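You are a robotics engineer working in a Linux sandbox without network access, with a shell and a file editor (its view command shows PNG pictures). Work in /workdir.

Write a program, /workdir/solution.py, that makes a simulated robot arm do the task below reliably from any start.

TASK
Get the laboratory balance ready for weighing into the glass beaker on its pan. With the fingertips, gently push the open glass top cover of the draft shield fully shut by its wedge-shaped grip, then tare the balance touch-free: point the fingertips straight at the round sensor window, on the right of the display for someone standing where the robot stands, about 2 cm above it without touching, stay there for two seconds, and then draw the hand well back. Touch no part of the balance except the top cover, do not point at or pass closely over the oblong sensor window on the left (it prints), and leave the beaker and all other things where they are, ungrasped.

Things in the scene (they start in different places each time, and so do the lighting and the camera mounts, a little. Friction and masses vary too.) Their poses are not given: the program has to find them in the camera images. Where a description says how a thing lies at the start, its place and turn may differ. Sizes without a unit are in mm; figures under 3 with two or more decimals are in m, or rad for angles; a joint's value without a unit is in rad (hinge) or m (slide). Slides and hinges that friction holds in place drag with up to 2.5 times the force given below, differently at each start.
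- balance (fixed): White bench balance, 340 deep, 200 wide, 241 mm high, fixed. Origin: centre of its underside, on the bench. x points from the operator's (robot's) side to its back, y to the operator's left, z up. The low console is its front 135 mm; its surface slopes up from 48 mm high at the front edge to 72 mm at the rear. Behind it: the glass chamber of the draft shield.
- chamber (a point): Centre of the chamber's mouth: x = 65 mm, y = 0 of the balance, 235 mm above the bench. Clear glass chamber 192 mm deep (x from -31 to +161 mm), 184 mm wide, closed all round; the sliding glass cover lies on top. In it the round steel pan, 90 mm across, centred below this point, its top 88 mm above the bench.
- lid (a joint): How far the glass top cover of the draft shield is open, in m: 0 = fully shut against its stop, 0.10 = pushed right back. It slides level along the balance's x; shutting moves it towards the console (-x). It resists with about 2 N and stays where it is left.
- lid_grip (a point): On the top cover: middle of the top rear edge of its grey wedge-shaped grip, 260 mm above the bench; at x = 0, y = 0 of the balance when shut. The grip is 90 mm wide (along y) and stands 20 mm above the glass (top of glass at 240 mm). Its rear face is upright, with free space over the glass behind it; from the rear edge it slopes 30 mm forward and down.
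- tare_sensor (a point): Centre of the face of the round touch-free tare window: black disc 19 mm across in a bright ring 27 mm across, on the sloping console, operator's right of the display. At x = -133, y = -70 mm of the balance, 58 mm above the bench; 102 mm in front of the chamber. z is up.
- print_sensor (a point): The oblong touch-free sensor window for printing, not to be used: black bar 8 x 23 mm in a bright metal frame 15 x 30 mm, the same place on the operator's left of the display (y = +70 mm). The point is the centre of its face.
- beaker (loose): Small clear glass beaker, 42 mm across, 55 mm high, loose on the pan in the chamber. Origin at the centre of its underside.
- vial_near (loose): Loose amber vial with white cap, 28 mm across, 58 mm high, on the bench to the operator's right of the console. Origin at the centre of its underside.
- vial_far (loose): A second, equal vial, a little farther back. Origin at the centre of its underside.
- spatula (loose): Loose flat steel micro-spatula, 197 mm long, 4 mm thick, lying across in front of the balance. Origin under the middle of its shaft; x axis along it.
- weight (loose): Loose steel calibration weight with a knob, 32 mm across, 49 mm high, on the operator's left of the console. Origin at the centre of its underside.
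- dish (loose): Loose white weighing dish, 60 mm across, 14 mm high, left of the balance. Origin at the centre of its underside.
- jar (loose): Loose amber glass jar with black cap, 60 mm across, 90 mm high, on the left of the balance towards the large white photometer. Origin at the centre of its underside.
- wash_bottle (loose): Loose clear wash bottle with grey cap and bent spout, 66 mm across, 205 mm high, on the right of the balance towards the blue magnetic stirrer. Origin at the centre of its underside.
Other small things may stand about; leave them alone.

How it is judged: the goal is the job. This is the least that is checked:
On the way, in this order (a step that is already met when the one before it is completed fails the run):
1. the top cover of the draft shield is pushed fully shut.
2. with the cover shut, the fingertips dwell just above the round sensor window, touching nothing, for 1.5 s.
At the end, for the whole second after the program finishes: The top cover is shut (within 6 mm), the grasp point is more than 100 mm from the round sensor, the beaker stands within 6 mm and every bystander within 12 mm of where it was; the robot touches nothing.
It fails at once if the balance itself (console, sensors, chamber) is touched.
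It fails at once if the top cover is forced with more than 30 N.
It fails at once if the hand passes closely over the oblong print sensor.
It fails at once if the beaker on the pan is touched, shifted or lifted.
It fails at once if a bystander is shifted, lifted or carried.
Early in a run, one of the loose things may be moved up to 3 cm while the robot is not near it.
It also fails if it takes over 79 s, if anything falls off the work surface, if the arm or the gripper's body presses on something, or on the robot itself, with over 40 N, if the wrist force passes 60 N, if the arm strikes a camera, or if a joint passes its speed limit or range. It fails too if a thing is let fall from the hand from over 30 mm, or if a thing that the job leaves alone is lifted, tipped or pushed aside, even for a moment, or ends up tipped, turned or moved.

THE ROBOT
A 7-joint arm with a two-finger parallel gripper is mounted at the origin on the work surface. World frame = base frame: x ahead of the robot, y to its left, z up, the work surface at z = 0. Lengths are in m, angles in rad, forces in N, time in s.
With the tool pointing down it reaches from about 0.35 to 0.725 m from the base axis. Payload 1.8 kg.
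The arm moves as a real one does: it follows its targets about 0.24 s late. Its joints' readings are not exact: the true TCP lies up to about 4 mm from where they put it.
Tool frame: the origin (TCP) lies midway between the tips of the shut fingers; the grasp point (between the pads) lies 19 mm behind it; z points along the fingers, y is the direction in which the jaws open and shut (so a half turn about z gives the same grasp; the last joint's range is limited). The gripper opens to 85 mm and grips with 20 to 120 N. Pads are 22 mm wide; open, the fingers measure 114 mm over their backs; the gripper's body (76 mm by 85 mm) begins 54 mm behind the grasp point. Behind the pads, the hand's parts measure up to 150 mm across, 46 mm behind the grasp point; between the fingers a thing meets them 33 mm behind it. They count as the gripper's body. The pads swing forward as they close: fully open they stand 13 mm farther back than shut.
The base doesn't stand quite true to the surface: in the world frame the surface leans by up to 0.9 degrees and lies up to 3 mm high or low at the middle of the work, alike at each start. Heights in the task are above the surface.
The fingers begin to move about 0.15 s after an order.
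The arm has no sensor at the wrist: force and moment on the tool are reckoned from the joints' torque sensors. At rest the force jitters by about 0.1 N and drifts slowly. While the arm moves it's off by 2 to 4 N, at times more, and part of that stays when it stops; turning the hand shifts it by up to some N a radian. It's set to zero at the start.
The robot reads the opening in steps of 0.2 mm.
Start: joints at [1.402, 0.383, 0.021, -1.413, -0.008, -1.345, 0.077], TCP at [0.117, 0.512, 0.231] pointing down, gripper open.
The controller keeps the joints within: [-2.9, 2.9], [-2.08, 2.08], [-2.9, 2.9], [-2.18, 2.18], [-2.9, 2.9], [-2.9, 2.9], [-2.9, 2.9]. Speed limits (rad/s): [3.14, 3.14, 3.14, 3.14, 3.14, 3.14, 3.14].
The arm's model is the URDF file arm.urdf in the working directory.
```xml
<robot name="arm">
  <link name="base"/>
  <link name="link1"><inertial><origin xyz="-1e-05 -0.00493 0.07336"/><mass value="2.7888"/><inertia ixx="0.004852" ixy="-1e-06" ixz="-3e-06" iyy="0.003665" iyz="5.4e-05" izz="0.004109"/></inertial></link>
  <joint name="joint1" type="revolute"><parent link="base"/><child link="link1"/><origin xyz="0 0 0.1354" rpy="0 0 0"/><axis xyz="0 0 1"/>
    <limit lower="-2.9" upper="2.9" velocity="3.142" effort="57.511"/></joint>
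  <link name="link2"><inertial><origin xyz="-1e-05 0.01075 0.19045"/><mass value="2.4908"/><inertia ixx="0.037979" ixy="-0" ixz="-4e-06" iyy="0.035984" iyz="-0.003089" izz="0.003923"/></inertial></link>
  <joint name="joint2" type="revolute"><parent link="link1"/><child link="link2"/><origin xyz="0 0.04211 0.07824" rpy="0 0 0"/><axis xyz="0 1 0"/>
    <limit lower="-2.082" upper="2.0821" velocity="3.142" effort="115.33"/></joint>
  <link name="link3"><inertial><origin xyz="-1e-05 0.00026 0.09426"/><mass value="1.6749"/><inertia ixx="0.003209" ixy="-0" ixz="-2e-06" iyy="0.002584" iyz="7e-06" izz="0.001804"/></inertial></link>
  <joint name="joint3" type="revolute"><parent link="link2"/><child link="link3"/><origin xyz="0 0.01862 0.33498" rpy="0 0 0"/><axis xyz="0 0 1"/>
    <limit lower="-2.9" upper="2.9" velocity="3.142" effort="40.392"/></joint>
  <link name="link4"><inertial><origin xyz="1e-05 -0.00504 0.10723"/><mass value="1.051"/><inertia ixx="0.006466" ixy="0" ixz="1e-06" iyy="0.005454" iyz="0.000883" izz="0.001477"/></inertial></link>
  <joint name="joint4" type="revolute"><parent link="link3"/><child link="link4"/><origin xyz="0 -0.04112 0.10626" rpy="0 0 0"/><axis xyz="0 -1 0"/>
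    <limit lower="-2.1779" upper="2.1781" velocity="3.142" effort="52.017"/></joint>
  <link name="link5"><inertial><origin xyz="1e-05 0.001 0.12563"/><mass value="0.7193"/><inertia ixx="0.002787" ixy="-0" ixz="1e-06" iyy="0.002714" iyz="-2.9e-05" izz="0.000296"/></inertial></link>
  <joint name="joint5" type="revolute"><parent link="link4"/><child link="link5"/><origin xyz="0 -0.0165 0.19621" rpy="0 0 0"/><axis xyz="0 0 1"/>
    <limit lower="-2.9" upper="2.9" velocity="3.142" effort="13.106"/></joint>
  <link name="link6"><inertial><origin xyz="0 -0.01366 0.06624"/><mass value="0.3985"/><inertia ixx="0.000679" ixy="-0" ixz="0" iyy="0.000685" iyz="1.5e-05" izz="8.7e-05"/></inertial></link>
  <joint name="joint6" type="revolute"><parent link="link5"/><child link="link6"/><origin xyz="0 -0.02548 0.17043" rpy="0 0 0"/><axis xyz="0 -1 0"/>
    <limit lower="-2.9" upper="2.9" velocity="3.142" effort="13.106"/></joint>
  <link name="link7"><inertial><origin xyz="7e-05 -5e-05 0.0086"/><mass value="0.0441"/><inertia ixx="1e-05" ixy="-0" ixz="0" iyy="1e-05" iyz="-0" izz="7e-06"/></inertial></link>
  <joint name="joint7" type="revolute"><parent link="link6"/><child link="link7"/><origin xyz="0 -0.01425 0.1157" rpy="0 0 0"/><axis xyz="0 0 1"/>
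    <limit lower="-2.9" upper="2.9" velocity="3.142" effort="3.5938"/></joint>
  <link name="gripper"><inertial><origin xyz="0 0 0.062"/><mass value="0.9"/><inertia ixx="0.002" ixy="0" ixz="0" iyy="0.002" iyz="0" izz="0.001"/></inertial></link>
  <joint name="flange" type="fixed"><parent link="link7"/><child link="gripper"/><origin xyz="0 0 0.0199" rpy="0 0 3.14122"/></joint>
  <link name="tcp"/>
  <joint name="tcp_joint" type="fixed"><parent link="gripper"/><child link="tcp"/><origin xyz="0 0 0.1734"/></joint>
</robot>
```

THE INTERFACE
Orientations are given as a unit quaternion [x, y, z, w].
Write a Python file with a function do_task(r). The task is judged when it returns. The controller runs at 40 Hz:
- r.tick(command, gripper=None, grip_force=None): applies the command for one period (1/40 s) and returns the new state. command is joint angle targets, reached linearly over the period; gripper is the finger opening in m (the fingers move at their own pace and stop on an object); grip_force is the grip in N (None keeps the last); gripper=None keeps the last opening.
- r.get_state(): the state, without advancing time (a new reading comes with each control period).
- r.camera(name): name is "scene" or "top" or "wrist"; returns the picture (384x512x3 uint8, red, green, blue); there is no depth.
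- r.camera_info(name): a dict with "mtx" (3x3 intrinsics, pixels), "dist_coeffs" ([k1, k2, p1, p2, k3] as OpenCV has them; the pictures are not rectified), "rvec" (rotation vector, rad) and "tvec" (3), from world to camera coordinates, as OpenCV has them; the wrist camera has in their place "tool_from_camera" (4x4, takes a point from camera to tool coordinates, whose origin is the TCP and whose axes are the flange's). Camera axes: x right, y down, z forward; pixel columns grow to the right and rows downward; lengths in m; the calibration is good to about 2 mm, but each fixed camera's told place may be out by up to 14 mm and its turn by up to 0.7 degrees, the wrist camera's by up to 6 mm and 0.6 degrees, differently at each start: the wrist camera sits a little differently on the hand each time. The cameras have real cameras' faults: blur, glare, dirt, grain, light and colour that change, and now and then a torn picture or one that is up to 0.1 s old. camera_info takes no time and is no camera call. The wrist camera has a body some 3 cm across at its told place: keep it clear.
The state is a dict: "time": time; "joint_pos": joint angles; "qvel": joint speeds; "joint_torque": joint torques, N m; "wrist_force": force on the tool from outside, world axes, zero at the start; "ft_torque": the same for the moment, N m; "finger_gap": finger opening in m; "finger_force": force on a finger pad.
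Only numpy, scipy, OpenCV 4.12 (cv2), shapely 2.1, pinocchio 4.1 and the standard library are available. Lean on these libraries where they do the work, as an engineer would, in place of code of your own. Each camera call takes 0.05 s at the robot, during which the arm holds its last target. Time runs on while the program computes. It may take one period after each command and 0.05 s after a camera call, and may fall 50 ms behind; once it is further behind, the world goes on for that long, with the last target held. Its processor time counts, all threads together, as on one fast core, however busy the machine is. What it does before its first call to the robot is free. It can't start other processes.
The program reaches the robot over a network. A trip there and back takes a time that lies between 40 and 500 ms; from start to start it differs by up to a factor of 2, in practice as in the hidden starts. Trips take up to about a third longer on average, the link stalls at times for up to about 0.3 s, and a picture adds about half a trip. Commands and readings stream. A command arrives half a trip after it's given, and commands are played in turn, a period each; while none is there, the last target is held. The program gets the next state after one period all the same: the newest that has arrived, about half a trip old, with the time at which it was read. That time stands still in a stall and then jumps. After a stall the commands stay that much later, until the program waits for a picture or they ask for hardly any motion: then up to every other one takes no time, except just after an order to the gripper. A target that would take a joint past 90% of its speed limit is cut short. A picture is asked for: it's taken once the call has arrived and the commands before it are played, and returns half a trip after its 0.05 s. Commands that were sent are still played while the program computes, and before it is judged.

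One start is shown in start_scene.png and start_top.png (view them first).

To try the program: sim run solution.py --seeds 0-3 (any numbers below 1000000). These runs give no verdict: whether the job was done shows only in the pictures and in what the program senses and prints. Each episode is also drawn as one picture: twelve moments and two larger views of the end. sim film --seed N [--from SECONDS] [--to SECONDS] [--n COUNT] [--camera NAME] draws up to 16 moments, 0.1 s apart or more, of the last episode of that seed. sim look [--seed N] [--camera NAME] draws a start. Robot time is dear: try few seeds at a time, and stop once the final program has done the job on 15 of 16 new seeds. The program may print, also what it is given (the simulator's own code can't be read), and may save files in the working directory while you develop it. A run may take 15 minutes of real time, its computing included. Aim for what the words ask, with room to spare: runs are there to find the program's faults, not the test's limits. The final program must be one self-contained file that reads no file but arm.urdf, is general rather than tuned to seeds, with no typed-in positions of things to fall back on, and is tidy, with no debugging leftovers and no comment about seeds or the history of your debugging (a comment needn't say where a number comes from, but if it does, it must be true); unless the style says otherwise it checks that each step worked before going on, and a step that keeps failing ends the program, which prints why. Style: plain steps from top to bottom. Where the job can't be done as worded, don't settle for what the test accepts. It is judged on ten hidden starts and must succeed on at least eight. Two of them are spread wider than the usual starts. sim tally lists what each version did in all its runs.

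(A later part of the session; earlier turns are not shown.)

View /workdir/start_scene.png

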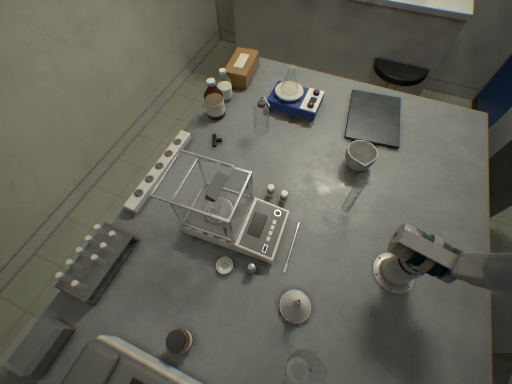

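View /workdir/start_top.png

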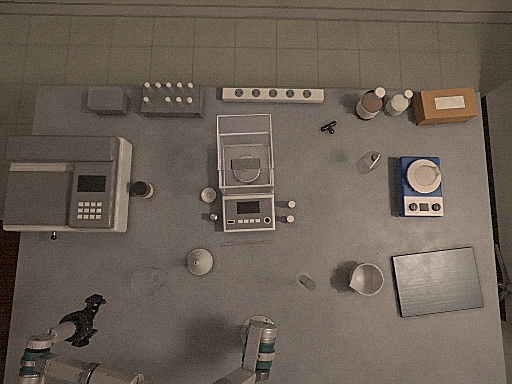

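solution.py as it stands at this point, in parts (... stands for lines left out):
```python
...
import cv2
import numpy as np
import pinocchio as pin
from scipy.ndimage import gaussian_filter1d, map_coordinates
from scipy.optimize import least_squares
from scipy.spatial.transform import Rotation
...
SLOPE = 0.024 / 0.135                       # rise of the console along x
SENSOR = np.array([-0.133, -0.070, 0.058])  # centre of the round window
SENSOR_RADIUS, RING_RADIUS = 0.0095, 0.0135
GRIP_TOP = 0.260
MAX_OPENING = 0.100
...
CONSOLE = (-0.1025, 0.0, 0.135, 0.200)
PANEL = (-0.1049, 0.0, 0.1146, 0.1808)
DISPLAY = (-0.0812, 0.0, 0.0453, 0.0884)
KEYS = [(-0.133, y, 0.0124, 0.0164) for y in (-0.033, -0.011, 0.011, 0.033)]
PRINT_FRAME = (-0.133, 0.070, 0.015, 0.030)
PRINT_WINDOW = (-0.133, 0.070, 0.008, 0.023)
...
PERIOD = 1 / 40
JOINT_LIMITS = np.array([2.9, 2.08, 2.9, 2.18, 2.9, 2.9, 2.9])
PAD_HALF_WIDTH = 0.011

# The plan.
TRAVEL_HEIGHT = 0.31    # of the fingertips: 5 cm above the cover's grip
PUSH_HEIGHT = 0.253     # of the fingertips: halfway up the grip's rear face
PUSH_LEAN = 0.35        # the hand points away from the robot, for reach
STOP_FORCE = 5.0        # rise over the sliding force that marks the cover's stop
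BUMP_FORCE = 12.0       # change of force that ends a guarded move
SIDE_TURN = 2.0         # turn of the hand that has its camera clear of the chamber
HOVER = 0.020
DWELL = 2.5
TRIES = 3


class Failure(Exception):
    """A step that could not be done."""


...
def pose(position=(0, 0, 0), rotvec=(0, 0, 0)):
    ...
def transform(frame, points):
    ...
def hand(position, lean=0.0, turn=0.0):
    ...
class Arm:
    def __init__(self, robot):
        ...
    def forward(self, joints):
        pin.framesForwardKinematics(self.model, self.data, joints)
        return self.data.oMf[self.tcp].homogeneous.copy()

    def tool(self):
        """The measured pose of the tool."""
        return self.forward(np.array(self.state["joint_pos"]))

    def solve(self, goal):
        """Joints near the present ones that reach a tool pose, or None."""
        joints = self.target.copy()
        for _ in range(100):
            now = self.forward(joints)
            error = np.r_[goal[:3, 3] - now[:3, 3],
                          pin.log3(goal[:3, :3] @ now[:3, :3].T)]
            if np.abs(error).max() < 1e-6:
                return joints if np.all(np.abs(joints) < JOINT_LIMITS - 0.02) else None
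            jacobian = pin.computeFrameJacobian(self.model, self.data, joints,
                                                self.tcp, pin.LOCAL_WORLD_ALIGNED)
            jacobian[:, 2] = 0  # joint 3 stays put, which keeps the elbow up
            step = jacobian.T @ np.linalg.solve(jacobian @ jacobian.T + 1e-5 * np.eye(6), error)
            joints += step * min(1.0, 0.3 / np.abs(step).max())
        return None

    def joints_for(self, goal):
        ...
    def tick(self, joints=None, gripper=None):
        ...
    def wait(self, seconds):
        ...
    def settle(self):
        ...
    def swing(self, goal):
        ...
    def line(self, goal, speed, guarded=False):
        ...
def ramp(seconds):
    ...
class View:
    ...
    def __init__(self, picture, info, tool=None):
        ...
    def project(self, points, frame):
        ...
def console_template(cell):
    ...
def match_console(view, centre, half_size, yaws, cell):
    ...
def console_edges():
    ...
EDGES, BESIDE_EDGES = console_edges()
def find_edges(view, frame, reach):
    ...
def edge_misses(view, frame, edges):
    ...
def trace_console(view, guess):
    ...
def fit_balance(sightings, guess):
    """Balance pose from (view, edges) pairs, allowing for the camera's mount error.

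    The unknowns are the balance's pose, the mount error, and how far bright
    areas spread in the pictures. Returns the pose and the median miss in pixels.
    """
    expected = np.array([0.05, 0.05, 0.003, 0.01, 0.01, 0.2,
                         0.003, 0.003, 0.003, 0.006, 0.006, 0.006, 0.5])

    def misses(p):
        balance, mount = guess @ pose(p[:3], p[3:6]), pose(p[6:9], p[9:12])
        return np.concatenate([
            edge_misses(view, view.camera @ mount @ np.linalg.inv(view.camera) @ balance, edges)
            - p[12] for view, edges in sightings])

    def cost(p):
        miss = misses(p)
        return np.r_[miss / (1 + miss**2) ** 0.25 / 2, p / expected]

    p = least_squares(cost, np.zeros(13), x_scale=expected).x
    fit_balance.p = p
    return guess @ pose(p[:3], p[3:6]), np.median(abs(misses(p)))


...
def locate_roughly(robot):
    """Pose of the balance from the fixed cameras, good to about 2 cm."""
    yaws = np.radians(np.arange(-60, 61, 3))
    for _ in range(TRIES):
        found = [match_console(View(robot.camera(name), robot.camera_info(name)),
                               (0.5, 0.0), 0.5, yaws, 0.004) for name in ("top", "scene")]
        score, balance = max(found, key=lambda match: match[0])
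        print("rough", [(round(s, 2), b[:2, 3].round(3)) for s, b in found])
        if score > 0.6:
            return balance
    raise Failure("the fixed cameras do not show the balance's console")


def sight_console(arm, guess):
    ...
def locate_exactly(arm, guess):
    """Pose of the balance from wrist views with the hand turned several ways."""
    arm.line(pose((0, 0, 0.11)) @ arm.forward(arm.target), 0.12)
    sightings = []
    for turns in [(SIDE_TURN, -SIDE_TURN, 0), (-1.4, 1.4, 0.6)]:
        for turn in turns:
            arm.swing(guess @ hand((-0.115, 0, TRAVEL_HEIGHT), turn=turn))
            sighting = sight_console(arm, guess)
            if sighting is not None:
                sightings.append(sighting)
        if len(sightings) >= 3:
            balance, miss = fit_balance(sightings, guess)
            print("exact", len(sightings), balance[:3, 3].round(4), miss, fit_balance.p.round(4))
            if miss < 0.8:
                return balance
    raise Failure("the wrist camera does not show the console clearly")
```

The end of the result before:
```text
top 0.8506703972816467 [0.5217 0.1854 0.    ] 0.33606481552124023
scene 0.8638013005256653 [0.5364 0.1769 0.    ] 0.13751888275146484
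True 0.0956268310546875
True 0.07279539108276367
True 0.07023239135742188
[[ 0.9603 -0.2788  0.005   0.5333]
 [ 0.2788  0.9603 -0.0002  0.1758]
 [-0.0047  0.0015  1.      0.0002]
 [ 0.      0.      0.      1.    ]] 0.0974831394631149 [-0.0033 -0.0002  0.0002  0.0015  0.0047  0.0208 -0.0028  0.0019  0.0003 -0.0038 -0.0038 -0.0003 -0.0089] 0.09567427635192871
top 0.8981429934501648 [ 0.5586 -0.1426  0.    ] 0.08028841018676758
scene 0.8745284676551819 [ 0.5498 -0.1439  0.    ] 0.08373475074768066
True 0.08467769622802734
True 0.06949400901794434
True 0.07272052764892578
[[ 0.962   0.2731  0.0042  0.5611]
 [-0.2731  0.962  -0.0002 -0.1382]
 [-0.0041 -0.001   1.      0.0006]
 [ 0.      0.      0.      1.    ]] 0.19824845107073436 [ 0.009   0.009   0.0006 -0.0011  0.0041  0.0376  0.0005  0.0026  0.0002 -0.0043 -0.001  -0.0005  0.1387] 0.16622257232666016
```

```bash
cd /workdir; cat >> solution.py <<'E'


def pushing_pose(balance, opening, height):
    """Tool pose whose pads meet the grip's rear edge when the cover is open this far."""
    behind = (PAD_HALF_WIDTH + (GRIP_TOP - PUSH_HEIGHT) * np.sin(PUSH_LEAN)) / np.cos(PUSH_LEAN)
    return balance @ hand((opening + behind, 0, height), lean=PUSH_LEAN)


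def creep_to_stop(arm, balance, start, height):
    """Push on slowly until the force rises; returns the opening there, or None."""
    pushes, opening = [], start
    while opening > -0.008:
        before = arm.state["time"]
        arm.tick(arm.joints_for(pushing_pose(balance, opening, height)))
        if arm.state["time"] == before:
            continue  # the link has stalled: do not push on blindly
        opening -= 0.004 * PERIOD
        pushes.append(arm.state["wrist_force"] @ balance[:3, 0])
        if len(pushes) > 20 and np.mean(pushes[-3:]) - np.median(pushes[10:]) > STOP_FORCE:
            shut = pushing_pose(balance, 0, height)
            return (arm.tool()[:3, 3] - shut[:3, 3]) @ balance[:3, 0]
    return None


def shut_cover(arm, balance):
    """Reach behind the grip and draw the cover forward until its stop is felt."""
    behind, nearly_shut = MAX_OPENING + 0.015, 0.012
    height = PUSH_HEIGHT
    arm.tick(gripper=0.0)
    for _ in range(TRIES):
        arm.line(pushing_pose(balance, behind, TRAVEL_HEIGHT - 0.01), 0.12)
        if arm.state["finger_gap"] > 0.003:
            raise Failure("the fingers do not shut")
        arm.line(pushing_pose(balance, behind, height + 0.012), 0.06)
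        arm.settle()
        if not arm.line(pushing_pose(balance, behind, height), 0.01, guarded=True):
            trouble = "the fingertips met something on the way down"
            height += 0.004
            continue
        if arm.line(pushing_pose(balance, nearly_shut, height), 0.025, guarded=True):
            stop = creep_to_stop(arm, balance, nearly_shut, height)
        else:
            stop = nearly_shut
        arm.line(pose(0.010 * balance[:3, 0]) @ arm.tool(), 0.02)
        arm.line(pose((0, 0, TRAVEL_HEIGHT - height)) @ arm.forward(arm.target), 0.07)
        if stop is None:
            trouble = "its stop was not felt"
            height -= 0.003
        elif stop > 0.005:
            trouble = "it jammed before its stop"
        else:
            print(f"Cover shut: its stop was felt {stop * 1000:+.1f} mm from where it was expected.")
            return
    raise Failure(f"the cover could not be shut: {trouble}")


def pointing_pose(balance, distance, lean):
    """Tool pose that points at the round window from this far away."""
    return balance @ hand(SENSOR, lean, SIDE_TURN) @ pose((0, 0, -distance))


def tare(arm, balance):
    """Point at the round window from 2 cm, stay, and draw back the way the hand came."""
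    # Square to the sloping window, or more upright if that is too near the robot.
    leans = [lean for lean in np.linspace(np.arctan(SLOPE), 0, 4)
             if arm.solve(pointing_pose(balance, HOVER, lean)) is not None]
    if not leans:
        raise Failure("the round window is out of reach")
    lean = leans[0]
    away = pointing_pose(balance, TRAVEL_HEIGHT - SENSOR[2], lean)
    hover = pointing_pose(balance, HOVER, lean)
    arm.line(away, 0.12)
    arm.line(pointing_pose(balance, HOVER + 0.025, lean), 0.10)
    arm.settle()
    arrived = arm.line(hover, 0.025, guarded=True)
    if arrived:
        arm.settle()
        arm.wait(DWELL)
        arrived = np.linalg.norm(arm.tool()[:3, 3] - hover[:3, 3]) < 0.002
    arm.line(away, 0.12)
    arm.settle()
    if not arrived:
        raise Failure("the fingertips did not get to their place above the round window")
    print("Pointed at the tare window and drew the hand back.")


def do_task(r):
    arm = Arm(r)
    try:
        balance = locate_roughly(r)
        balance = locate_exactly(arm, balance)
        shut_cover(arm, balance)
        tare(arm, balance)
    except Failure as reason:
        print(f"Stopped: {reason}.")
E
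cat > dev/wrap.py <<'E'

import pickle
_do=do_task
class Spy:
    def __init__(s,r):s.r=r;s.log=[];s.pics=[]
    def __getattr__(s,n):return getattr(s.r,n)
    def tick(s,q,g=None):
        st=s.r.tick(q,g);s.log.append((np.array(q),st));return st
    def camera(s,n):
        im=s.r.camera(n);s.pics.append((n,im,s.r.camera_info(n),s.r.get_state()));return im
_shut=shut_cover;_wait=Arm.wait;D={}
def shut_cover(arm,balance):
    D['B']=balance
    _shut(arm,balance)
    arm.line(balance@hand((-.01,0,.31),.35),.05);arm.settle();arm.wait(.3);arm.robot.camera('wrist');D['lid']=len(arm.robot.pics)-1
    if TOUCH:
        arm.line(balance@hand((.06,0,.30),.35),.08);arm.line(balance@hand((.06,0,.253),.35),.04);arm.settle();f0=arm.wait(.3);z=.253;F=[]
        while z>.234:
            z-=.003/40;arm.tick(arm.joints_for(balance@hand((.06,0,z),.35)));F.append(arm.state['wrist_force'][2])
            if len(F)>20 and np.mean(F[-3:])-np.median(F[10:])>3:break
        print('glass touch at TCP z',(np.linalg.inv(balance)@arm.tool())[2,3],'expected 0.2438')
        arm.line(balance@hand((.06,0,.31),.35),.06)
def wait(self,t):
    f=_wait(self,t)
    if t==DWELL:
        for c in('wrist','scene'):self.robot.camera(c)
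    return f
Arm.wait=wait
def do_task(r):
    np.set_printoptions(precision=4,suppress=True,linewidth=170)
    s=Spy(r)
    try:_do(s)
    finally:
        b=D.get('B',np.eye(4));pickle.dump(dict(D,log=s.log,pics=s.pics),open(f'dev/d2/{b[0,3]:.3f}_{b[1,3]:.3f}.pk','wb'))
E
mkdir -p dev/d2; (cat solution.py; echo TOUCH=True; cat dev/wrap.py) > dev/r2.py; sim run dev/r2.py --seeds 0-1
```

```text
seed 0: ran (2.94 s, 0.31 s of it while the program computed)
  peaks (forces smoothed over 0.04 s; joint_speed as a share of its limit): {'wrist_N': 0.58, 'joint_speed': 0.14}
  printed:
    rough [(0.9, array([ 0.559, -0.143])), (0.88, array([ 0.55 , -0.144]))]
    Stopped: the arm cannot reach [ 0.449 -0.107  0.31 ].
seed 1: ran (6.48 s, 0.53 s of it while the program computed)
  peaks (forces smoothed over 0.04 s; joint_speed as a share of its limit): {'wrist_N': 1.37, 'joint_speed': 0.52}
  printed:
    rough [(0.85, array([0.522, 0.185])), (0.87, array([0.536, 0.177]))]
    Stopped: the arm cannot reach [0.425 0.147 0.31 ].
seed 0 drawn, picture: /workdir/pics/film_8_0.png
seed 1 drawn, picture: /workdir/pics/film_8_1.png
2 run
```

```bash
cd /workdir; python - <<'E'
s=open('solution.py').read()
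s=s.replace('''    def solve(self, goal):
        """Joints near the present ones that reach a tool pose, or None."""
        joints = self.target.copy()
''','''    def solve(self, goal):
        """Joints that reach a tool pose, or None."""
        joints = self.target.copy()
        joints[0], joints[6] = np.arctan2(goal[1, 3], goal[0, 3]), 0.0
''')
open('solution.py','w').write(s)
E
cat > dev/mock.py <<'E'
import sys;sys.path.insert(0,'.')
import solution as S
from solution import *
import io,contextlib,time
class R:
    def __init__(s):s.q=np.array([1.402,.383,.021,-1.413,-.008,-1.345,.077]);s.t=0;s.v=0;s.B=None;s.lo=1
    def get_state(s):
        f=np.zeros(3)
        if s.B is not None:
            p=(np.linalg.inv(s.B)@s.arm.forward(s.q))[:3,3]
            if .245<p[2]<.26 and -.01<p[0]<.0143:f=s.B[:3,0]*(.0143-p[0])*8000
        return dict(joint_pos=s.q,time=s.t,wrist_force=f,finger_gap=0)
    def tick(s,q,g=None):s.v=max(s.v,abs(q-s.q).max()*40);s.q=q;s.t+=.025;return s.get_state()
S.sight_console=lambda a,g:1
for r_ in(.47,.5,.58,.66,.69):
  for az,rel in((0,0),(.5,-.5),(-.5,.5),(.3,.4),(-.3,-.4)):
    B=pose((r_*np.cos(az),r_*np.sin(az),0),(0,0,az+rel));r=R();a=Arm(r);r.arm=a;r.B=B
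    S.fit_balance=lambda s,g:(g,0);S.fit_balance.p=np.zeros(1);t=time.process_time()
    try:
        with contextlib.redirect_stdout(io.StringIO()):
            locate_exactly(a,B);shut_cover(a,B);tare(a,B)
        print(r_,az,rel,'ok',round(r.t,1),round(r.v,2),round((time.process_time()-t)/r.t*25,2),'ms/tick')
    except Failure as e:print(r_,az,rel,e)
E
python dev/mock.py
```

```text
0.47 0 0 the round window is out of reach
0.47 0.5 -0.5 the round window is out of reach
0.47 -0.5 0.5 ok 32.5 1.64 0.19 ms/tick
0.47 0.3 0.4 ok 31.1 1.64 0.18 ms/tick
0.47 -0.3 -0.4 the round window is out of reach
0.5 0 0 ok 31.4 1.64 0.18 ms/tick
0.5 0.5 -0.5 ok 31.6 1.64 0.24 ms/tick
0.5 -0.5 0.5 ok 32.5 1.64 0.17 ms/tick
0.5 0.3 0.4 ok 31.1 1.64 0.17 ms/tick
0.5 -0.3 -0.4 ok 31.7 1.64 0.22 ms/tick
0.58 0 0 ok 31.4 1.64 0.15 ms/tick
0.58 0.5 -0.5 ok 31.6 1.64 0.18 ms/tick
0.58 -0.5 0.5 ok 32.4 1.64 0.11 ms/tick
0.58 0.3 0.4 ok 31.1 1.64 0.13 ms/tick
0.58 -0.3 -0.4 ok 31.8 1.64 0.16 ms/tick
0.66 0 0 ok 31.4 1.64 0.14 ms/tick
0.66 0.5 -0.5 ok 31.5 1.64 0.19 ms/tick
0.66 -0.5 0.5 ok 32.4 1.64 0.13 ms/tick
0.66 0.3 0.4 ok 31.1 1.64 0.12 ms/tick
0.66 -0.3 -0.4 ok 31.8 1.64 0.16 ms/tick
0.69 0 0 ok 31.4 1.64 0.12 ms/tick
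0.69 0.5 -0.5 ok 31.5 1.64 0.15 ms/tick
0.69 -0.5 0.5 ok 32.4 1.64 0.11 ms/tick
0.69 0.3 0.4 ok 31.1 1.64 0.11 ms/tick
0.69 -0.3 -0.4 ok 31.8 1.64 0.15 ms/tick
```

```bash
cd /workdir; rm dev/d2/*; (cat solution.py; echo TOUCH=True; cat dev/wrap.py) > dev/r2.py; sim run dev/r2.py --seeds 0-1
cat > dev/plot.py <<'E'
import sys;sys.path.insert(0,'.')
from solution import *
import glob,pickle
class R:
    def get_state(s):return {'joint_pos':np.zeros(7)}
arm=Arm(R());rows=[]
for f in sorted(glob.glob(sys.argv[1]+'/*.pk')):
    d=pickle.load(open(f,'rb'))
    if 'B' not in d:continue
    B=d['B'];Bi=np.linalg.inv(B)
    t=np.array([s['time'] for q,s in d['log']]);P=np.array([(Bi@arm.forward(s['joint_pos']))[:3,3] for q,s in d['log']]);C=np.array([(Bi@arm.forward(q))[:3,3] for q,s in d['log']]);F=np.array([s['wrist_force'] for q,s in d['log']])@B[:3,:3]
    m=np.where((P[:,2]<.27)&(P[:,0]>-.03)&(abs(P[:,1])<.02))[0];m=m[:np.argmax(np.r_[np.diff(m),9]>1)+1]
    im=np.full((384,768,3),255,'u1');tt=(t[m]-t[m[0]])*60
    for k in range(-15,20,5):cv2.line(im,(0,230-k*12),(768,230-k*12),(210,)*3)
    for v,c in((F[m,0]-F[m[0],0],(0,0,255)),(F[m,2]-F[m[0],2],(255,0,0)),(P[m,0]*100,(0,150,0)),((P[m,0]-C[m,0])*1000,(0,0,0))):
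        cv2.polylines(im,[np.c_[tt,230-v*12].astype('i4')],0,c)
    cv2.putText(im,f,(5,20),0,.5,(0,0,0))
    ims=[im]
    for k in (d.get('lid'),-2,-1):
        if k is None:ims.append(np.zeros((384,384,3),'u1'));continue
        n,p,i,s=d['pics'][k]
        if n=='scene':
            u=View(p,i).project(SENSOR[None],B)[0].astype(int);p=cv2.resize(p[u[1]-60:u[1]+36,u[0]-48:u[0]+48],None,fx=4,fy=4,interpolation=cv2.INTER_CUBIC)
        else:p=(255*(p[:,64:448]/255)**(.5 if p.mean()<60 else 1)).astype('u1')
        ims.append(p[...,::-1])
    rows.append(np.hstack(ims))
cv2.imwrite('dev/m.png',np.vstack(rows))
E
python dev/plot.py dev/d2
```

View /workdir/dev/m.png

```text
seed 0: ran (50.52 s, 0.56 s of it while the program computed)
  peaks (forces smoothed over 0.04 s; joint_speed as a share of its limit): {'wrist_N': 11.06, 'joint_speed': 0.52}
  printed:
    rough [(0.9, array([ 0.559, -0.143])), (0.88, array([ 0.55 , -0.144]))]
    exact 3 [ 0.561  -0.1384  0.0006] 0.18134361966874374 [ 0.001   0.0047  0.0006 -0.0009  0.004   0.0374  0.0005  0.0027  0.0001 -0.0039 -0.0014 -0.0006  0.127 ]
    Cover shut: its stop was felt -1.0 mm from where it was expected.
    glass touch at TCP z 0.24311378480505869 expected 0.2438
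    Pointed at the tare window and drew the hand back.
seed 1: ran (49.24 s, 0.69 s of it while the program computed)
  peaks (forces smoothed over 0.04 s; joint_speed as a share of its limit): {'wrist_N': 9.57, 'joint_speed': 0.52}
  printed:
    rough [(0.85, array([0.522, 0.185])), (0.86, array([0.536, 0.177]))]
    exact 3 [0.5332 0.1758 0.0002] 0.11316268114559523 [-0.0034 -0.0002  0.0002  0.0011  0.0044  0.0211 -0.0028  0.0019  0.0003 -0.0037 -0.0038 -0.0003 -0.0341]
    Cover shut: its stop was felt -0.3 mm from where it was expected.
    glass touch at TCP z 0.24289490757485377 expected 0.2438
    Pointed at the tare window and drew the hand back.
seed 0 drawn, picture: /workdir/pics/film_10_0.png
seed 1 drawn, picture: /workdir/pics/film_10_1.png
2 run
```

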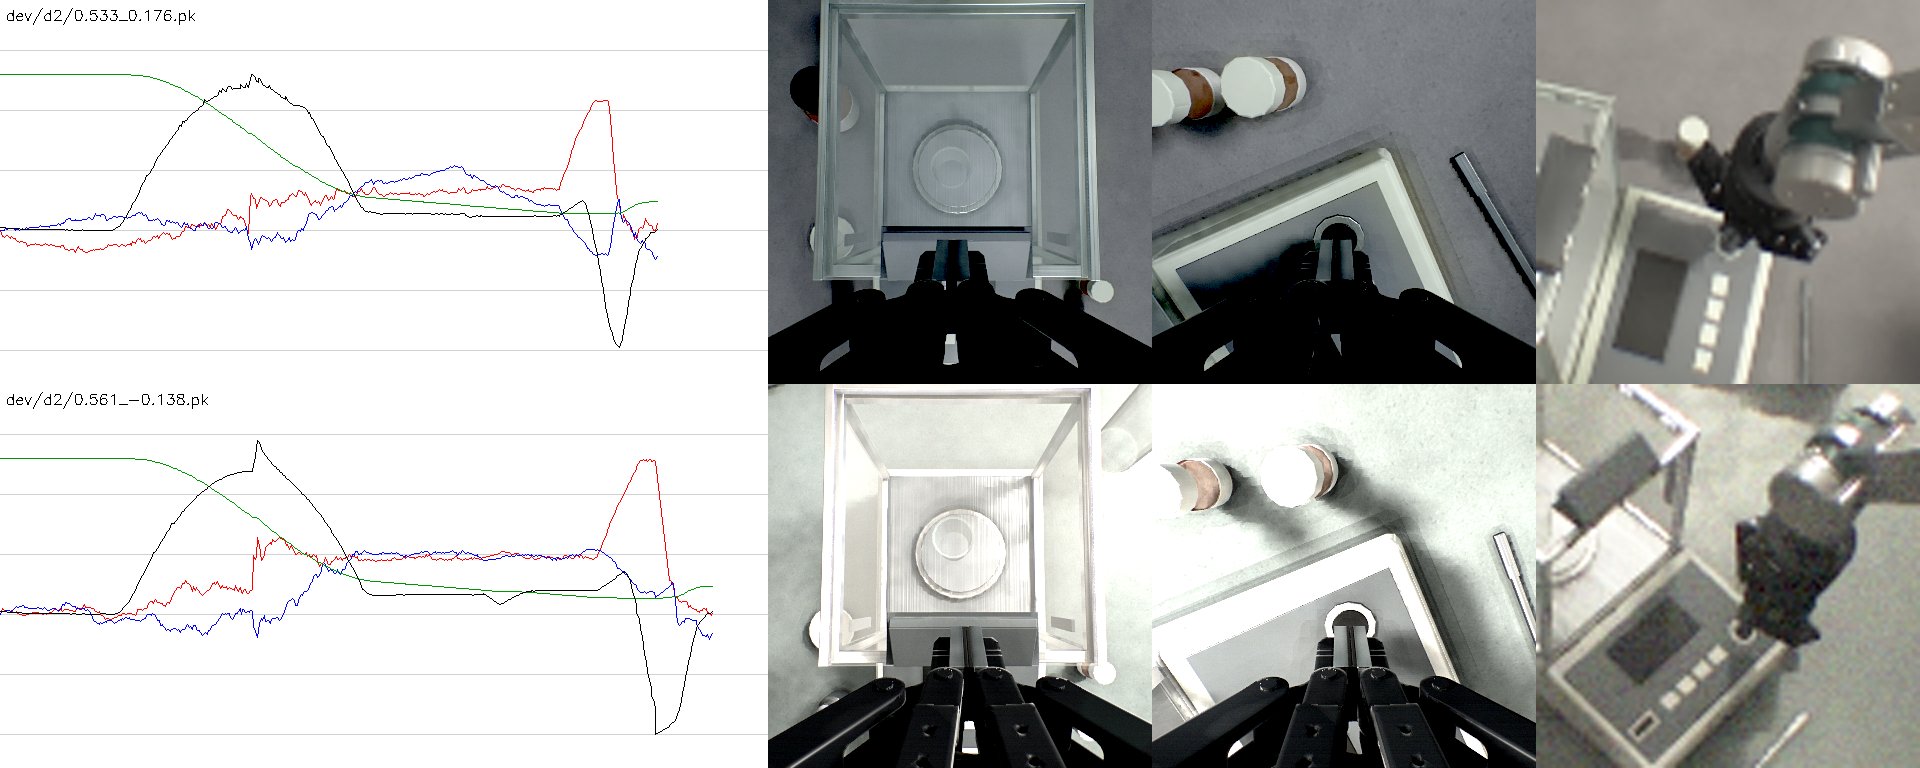

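```bash
cd /workdir; python - <<'E'
s=open('solution.py').read()
def rep(a,b):
    global s
    assert s.count(a)==1,a
    s=s.replace(a,b)
rep("    fit_balance.p = p\n","")
rep('''        print("rough", [(round(s, 2), b[:2, 3].round(3)) for s, b in found])\n''',"")
rep('''            print("exact", len(sightings), balance[:3, 3].round(4), miss, fit_balance.p.round(4))
            if miss < 0.8:
''','''            if miss < 0.8:
                print(f"Balance at {balance[:3, 3].round(3)}, from {len(sightings)} wrist views "
                      f"that agree to {miss:.2f} pixels.")
''')
rep('''    sightings = []
''','''    # Come in from the front, so as not to cross the print window.
    arm.swing(guess @ hand((-0.240, 0, TRAVEL_HEIGHT), turn=SIDE_TURN))
    sightings = []
''')
rep("STOP_FORCE = 5.0 ","STOP_FORCE = 6.0 ")
rep("BUMP_FORCE = 12.0","BUMP_FORCE = 15.0")
rep("HOVER = 0.020\nDWELL = 2.5\n","HOVER = 0.020           # from the fingertips to the round window\nDWELL = 2.2\n")
rep("(GRIP_TOP - PUSH_HEIGHT) * np.sin(PUSH_LEAN)) / np.cos(PUSH_LEAN)","depth * np.sin(PUSH_LEAN)) / np.cos(PUSH_LEAN)")
rep("    behind = (PAD_HALF","    depth = max(GRIP_TOP - height, 0)\n    behind = (PAD_HALF")
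rep('''    rows = []
''','''    rows = []  # x, y, direction of the bright side, depth below the sensors' faces
''')
rep('''        arm.line(pose(0.010 * balance''','''        # Take the fingers off the grip before lifting them.
        arm.line(pose(0.010 * balance''')
rep('''            print(f"Cover shut: its stop was felt {stop * 1000:+.1f} mm from where it was expected.")''','''            print(f"Cover shut: stop felt {stop * 1000:+.1f} mm from where it was expected.")''')
open('solution.py','w').write(s)
E
sed -i 's/S.fit_balance.p=np.zeros(1);//; s/(.47,.5,.58,.66,.69)/(.5,.69)/' dev/mock.py; python dev/mock.py
rm dev/d2/*; (cat solution.py; echo TOUCH=True; cat dev/wrap.py) > dev/r2.py; sim run dev/r2.py --seeds 2-5; python dev/plot.py dev/d2
```

View /workdir/dev/m.png

```text
0.5 0 0 ok 32.1 1.64 0.16 ms/tick
0.5 0.5 -0.5 the arm cannot reach [0.199 0.24  0.31 ]
0.5 -0.5 0.5 ok 33.6 1.64 0.15 ms/tick
0.5 0.3 0.4 ok 32.2 1.64 0.13 ms/tick
0.5 -0.3 -0.4 ok 32.5 1.64 0.16 ms/tick
0.69 0 0 ok 32.2 1.64 0.12 ms/tick
0.69 0.5 -0.5 ok 32.4 1.64 0.2 ms/tick
0.69 -0.5 0.5 ok 33.4 1.64 0.14 ms/tick
0.69 0.3 0.4 ok 32.0 1.64 0.16 ms/tick
0.69 -0.3 -0.4 ok 32.4 1.64 0.18 ms/tick
seed 2: ran (51.51 s, 1.67 s of it while the program computed)
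  peaks (forces smoothed over 0.04 s; joint_speed as a share of its limit): {'wrist_N': 11.2, 'joint_speed': 0.52}
  printed:
    Balance at [ 0.563 -0.121 -0.001], from 3 wrist views that agree to 0.15 pixels.
    Cover shut: stop felt -0.5 mm from where it was expected.
    glass touch at TCP z 0.24429905362284565 expected 0.2438
    Pointed at the tare window and drew the hand back.
seed 3: ran (53.48 s, 3.56 s of it while the program computed)
  peaks (forces smoothed over 0.04 s; joint_speed as a share of its limit): {'wrist_N': 11.56, 'joint_speed': 0.52}
  printed:
    Balance at [0.594 0.04  0.001], from 3 wrist views that agree to 0.14 pixels.
    Cover shut: stop felt -1.4 mm from where it was expected.
    glass touch at TCP z 0.24236496260180004 expected 0.2438
    Pointed at the tare window and drew the hand back.
seed 4: ran (51.28 s, 1.11 s of it while the program computed)
  peaks (forces smoothed over 0.04 s; joint_speed as a share of its limit): {'wrist_N': 10.22, 'joint_speed': 0.52}
  printed:
    Balance at [ 0.576  0.12  -0.003], from 3 wrist views that agree to 0.17 pixels.
    Cover shut: stop felt +0.5 mm from where it was expected.
    glass touch at TCP z 0.24537533884329868 expected 0.2438
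    Pointed at the tare window and drew the hand back.
seed 5: ran (52.01 s, 0.97 s of it while the program computed)
  peaks (forces smoothed over 0.04 s; joint_speed as a share of its limit): {'wrist_N': 11.84, 'joint_speed': 0.52}
  printed:
    Balance at [ 0.582  0.181 -0.002], from 3 wrist views that agree to 0.15 pixels.
    Cover shut: stop felt -0.1 mm from where it was expected.
    glass touch at TCP z 0.24435921497158863 expected 0.2438
    Pointed at the tare window and drew the hand back.
seed 2 drawn, picture: /workdir/pics/film_14_2.png
seed 3 drawn, picture: /workdir/pics/film_14_3.png
seed 4 drawn, picture: /workdir/pics/film_14_4.png
seed 5 drawn, picture: /workdir/pics/film_14_5.png
4 run
```

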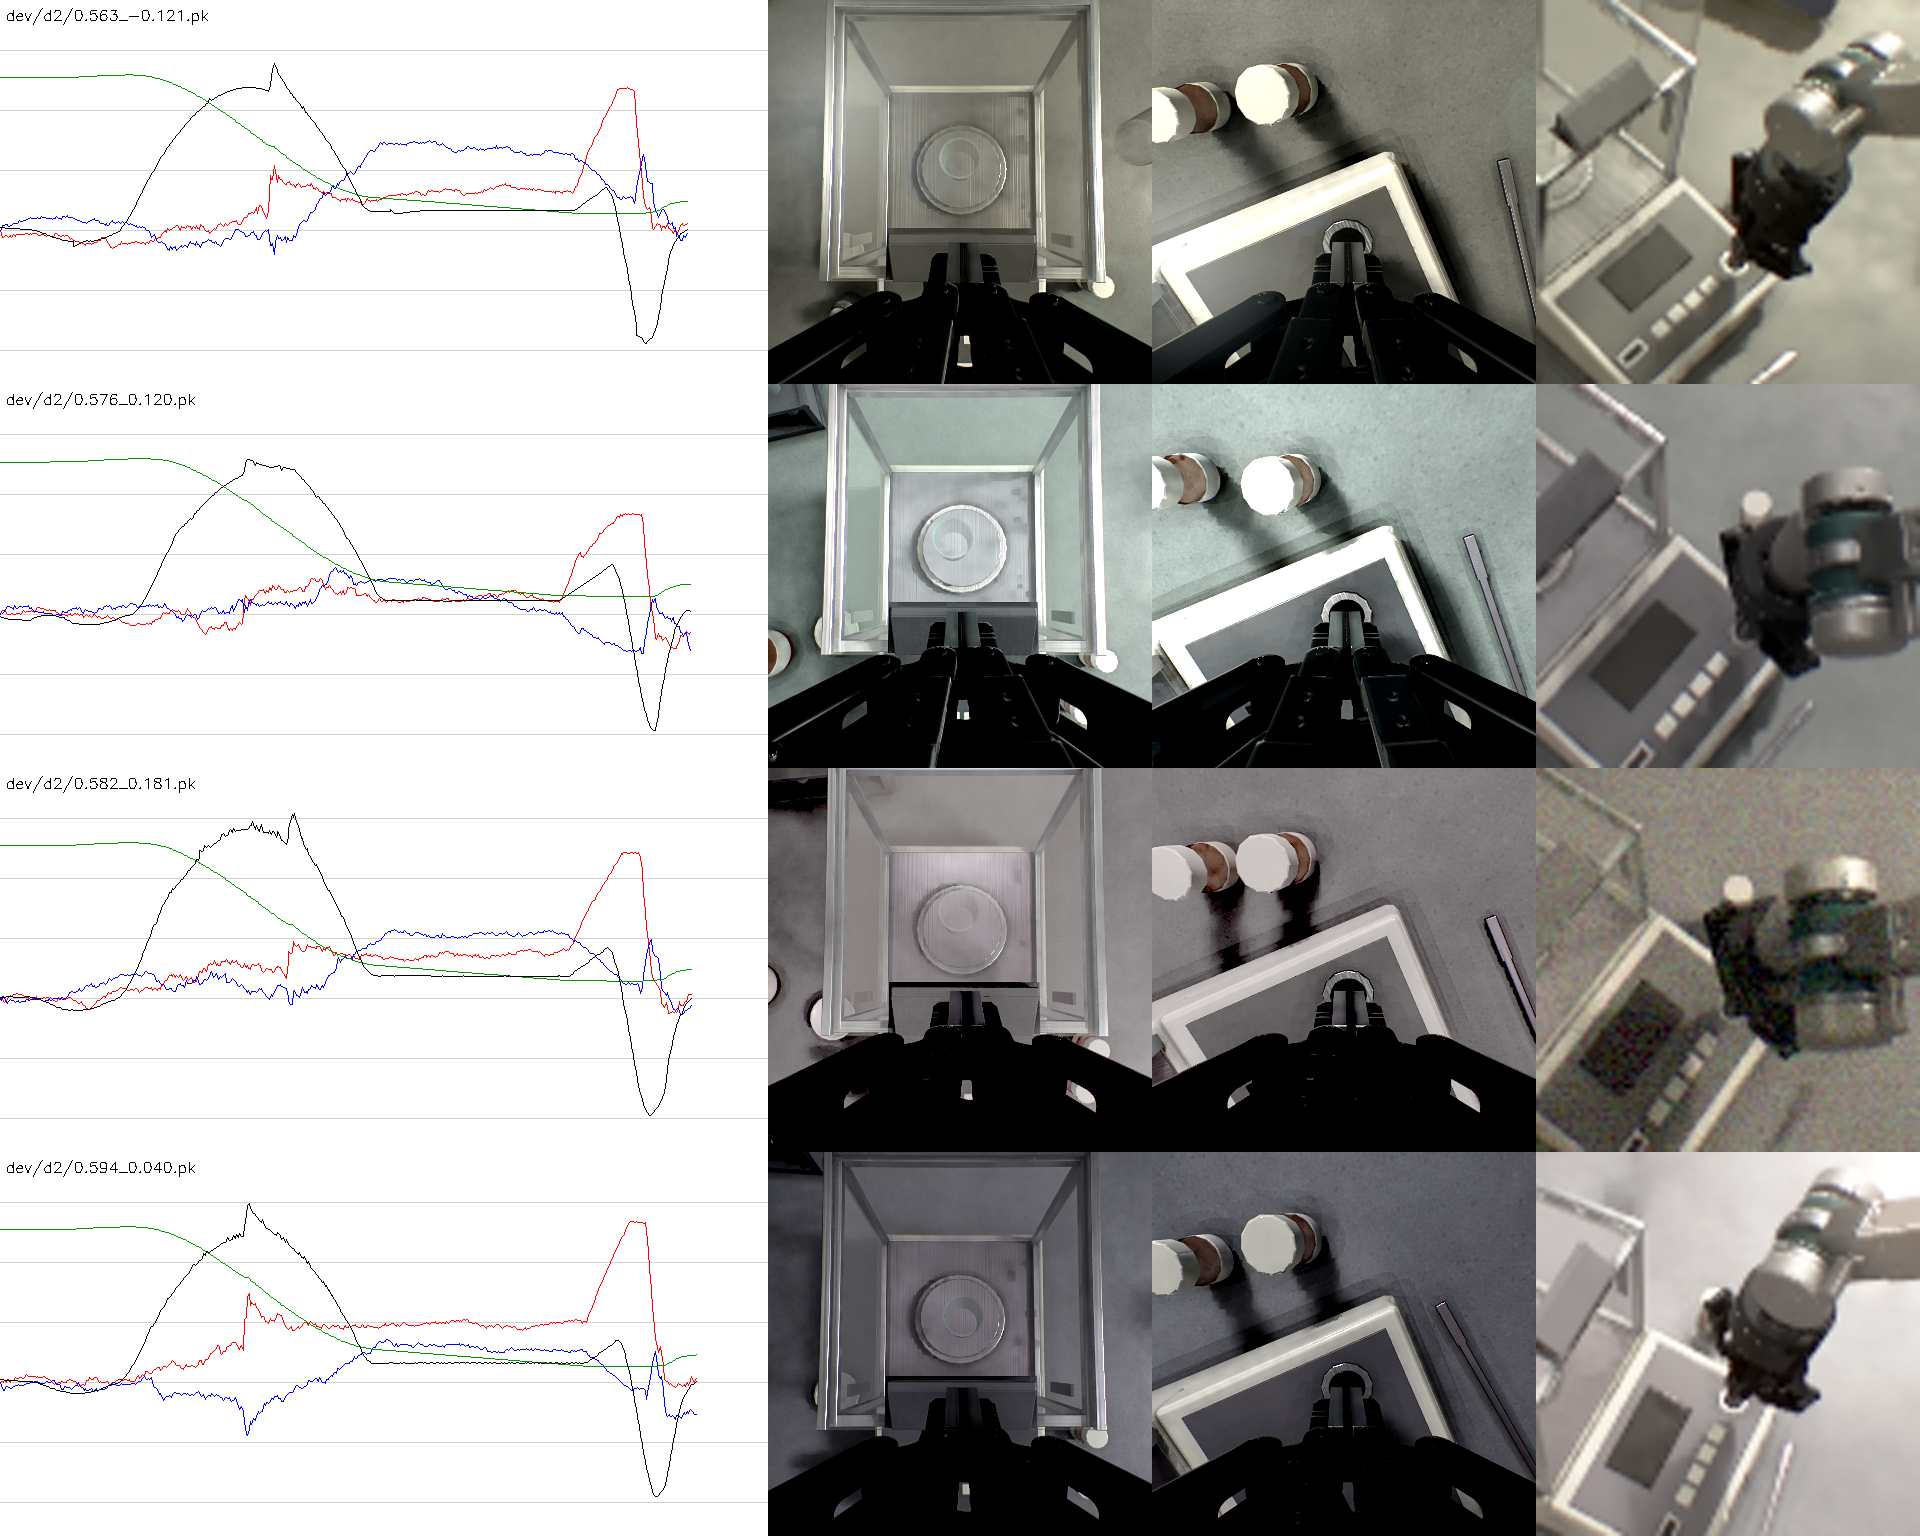

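```bash
cd /workdir; python - <<'E'
s=open('solution.py').read()
s=s.replace("(-0.240, 0, TRAVEL_HEIGHT), turn=SIDE_TURN)","(-0.240, 0, TRAVEL_HEIGHT), turn=SIDE_TURN / 2)")
s=s.replace("def do_task(r):\n","def do_task(r):\n    cv2.setNumThreads(1)\n")
open('solution.py','w').write(s)
E
python dev/mock.py; sim run solution.py --seeds 100-103
```

```text
0.5 0 0 ok 32.1 1.64 0.15 ms/tick
0.5 0.5 -0.5 ok 31.7 1.64 0.22 ms/tick
0.5 -0.5 0.5 ok 33.7 1.64 0.15 ms/tick
0.5 0.3 0.4 ok 32.2 1.64 0.15 ms/tick
0.5 -0.3 -0.4 ok 32.1 1.64 0.21 ms/tick
0.69 0 0 ok 32.2 1.64 0.14 ms/tick
0.69 0.5 -0.5 ok 31.5 1.64 0.25 ms/tick
0.69 -0.5 0.5 ok 33.4 1.64 0.14 ms/tick
0.69 0.3 0.4 ok 32.0 1.64 0.14 ms/tick
0.69 -0.3 -0.4 ok 32.4 1.64 0.19 ms/tick
seed 100: ran (42.42 s, 3.23 s of it while the program computed)
  peaks (forces smoothed over 0.04 s; joint_speed as a share of its limit): {'wrist_N': 10.34, 'joint_speed': 0.52}
  printed:
    Balance at [ 0.629  0.044 -0.001], from 3 wrist views that agree to 0.14 pixels.
    Cover shut: stop felt -0.3 mm from where it was expected.
    Pointed at the tare window and drew the hand back.
seed 101: ran (41.62 s, 0.8 s of it while the program computed)
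  peaks (forces smoothed over 0.04 s; joint_speed as a share of its limit): {'wrist_N': 10.58, 'joint_speed': 0.52}
  printed:
    Balance at [ 0.619 -0.036  0.   ], from 3 wrist views that agree to 0.15 pixels.
    Cover shut: stop felt -1.3 mm from where it was expected.
    Pointed at the tare window and drew the hand back.
seed 102: ran (40.12 s, 0.86 s of it while the program computed)
  peaks (forces smoothed over 0.04 s; joint_speed as a share of its limit): {'wrist_N': 12.67, 'joint_speed': 0.52}
  printed:
    Balance at [ 0.613  0.062 -0.003], from 3 wrist views that agree to 0.15 pixels.
    Cover shut: stop felt +0.3 mm from where it was expected.
    Pointed at the tare window and drew the hand back.
seed 103: ran (41.23 s, 0.65 s of it while the program computed)
  peaks (forces smoothed over 0.04 s; joint_speed as a share of its limit): {'wrist_N': 10.38, 'joint_speed': 0.52}
  printed:
    Balance at [ 0.578 -0.06  -0.001], from 3 wrist views that agree to 0.16 pixels.
    Cover shut: stop felt -0.4 mm from where it was expected.
    Pointed at the tare window and drew the hand back.
seed 100 drawn, picture: /workdir/pics/film_18_100.png
seed 101 drawn, picture: /workdir/pics/film_18_101.png
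seed 102 drawn, picture: /workdir/pics/film_18_102.png
seed 103 drawn, picture: /workdir/pics/film_18_103.png
4 run
```

View /workdir/pics/film_18_100.png

```bash
cd /workdir; sim film --seed 101 --from 29 --to 41 --n 12 --camera wrist
```

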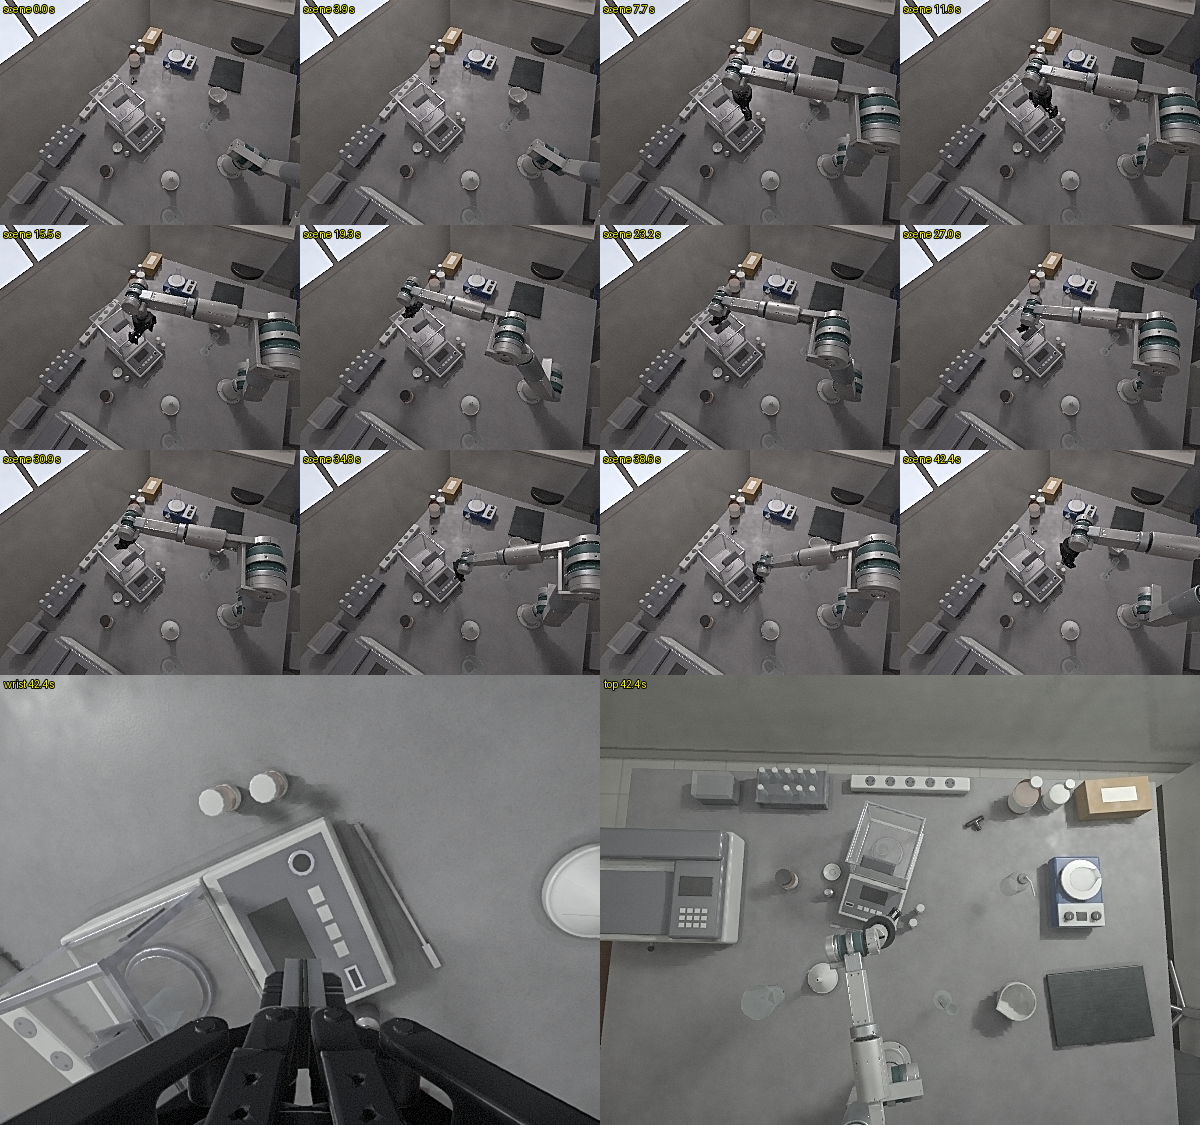

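```text
picture: /workdir/pics/part_0_101.png
```

View /workdir/pics/part_0_101.png

```bash
cd /workdir; sim run solution.py --seeds 104-109 | tee dev/a.txt
```

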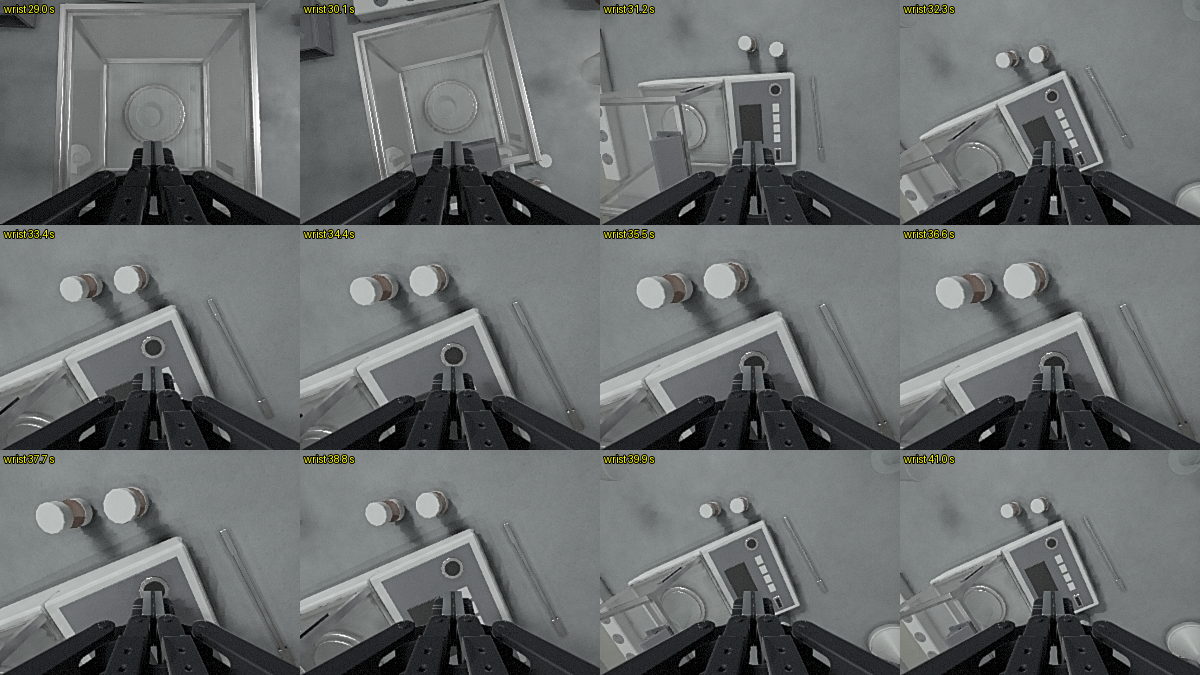

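```text
seed 104: ran (41.93 s, 0.59 s of it while the program computed)
  peaks (forces smoothed over 0.04 s; joint_speed as a share of its limit): {'wrist_N': 11.8, 'joint_speed': 0.52}
  printed:
    Balance at [ 0.602 -0.043  0.   ], from 3 wrist views that agree to 0.14 pixels.
    Cover shut: stop felt -0.9 mm from where it was expected.
    Pointed at the tare window and drew the hand back.
seed 105: ran (40.84 s, 0.58 s of it while the program computed)
  peaks (forces smoothed over 0.04 s; joint_speed as a share of its limit): {'wrist_N': 12.55, 'joint_speed': 0.52}
  printed:
    Balance at [ 0.597  0.104 -0.   ], from 3 wrist views that agree to 0.16 pixels.
    Cover shut: stop felt -1.1 mm from where it was expected.
    Pointed at the tare window and drew the hand back.
seed 106: ran (42.66 s, 0.68 s of it while the program computed)
  peaks (forces smoothed over 0.04 s; joint_speed as a share of its limit): {'wrist_N': 12.63, 'joint_speed': 0.52}
  printed:
    Balance at [ 0.583 -0.093  0.001], from 3 wrist views that agree to 0.13 pixels.
    Cover shut: stop felt -0.9 mm from where it was expected.
    Pointed at the tare window and drew the hand back.
seed 107: ran (41.37 s, 0.5 s of it while the program computed)
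  peaks (forces smoothed over 0.04 s; joint_speed as a share of its limit): {'wrist_N': 10.87, 'joint_speed': 0.52}
  printed:
    Balance at [ 0.656 -0.067 -0.002], from 3 wrist views that agree to 0.16 pixels.
    Cover shut: stop felt +0.3 mm from where it was expected.
    Pointed at the tare window and drew the hand back.
seed 108: ran (41.13 s, 0.68 s of it while the program computed)
  peaks (forces smoothed over 0.04 s; joint_speed as a share of its limit): {'wrist_N': 12.1, 'joint_speed': 0.52}
  printed:
    Balance at [ 0.591 -0.065 -0.002], from 3 wrist views that agree to 0.15 pixels.
    Cover shut: stop felt +0.3 mm from where it was expected.
    Pointed at the tare window and drew the hand back.
seed 109: ran (40.02 s, 0.16 s of it while the program computed)
  peaks (forces smoothed over 0.04 s; joint_speed as a share of its limit): {'wrist_N': 9.91, 'joint_speed': 0.52}
  printed:
    Balance at [ 0.604  0.021 -0.   ], from 3 wrist views that agree to 0.14 pixels.
    Cover shut: stop felt -0.7 mm from where it was expected.
    Pointed at the tare window and drew the hand back.
seed 104 drawn, picture: /workdir/pics/film_24_104.png
seed 105 drawn, picture: /workdir/pics/film_24_105.png
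seed 106 drawn, picture: /workdir/pics/film_24_106.png
seed 107 drawn, picture: /workdir/pics/film_24_107.png
seed 108 drawn, picture: /workdir/pics/film_24_108.png
seed 109 drawn, picture: /workdir/pics/film_24_109.png
6 run
```

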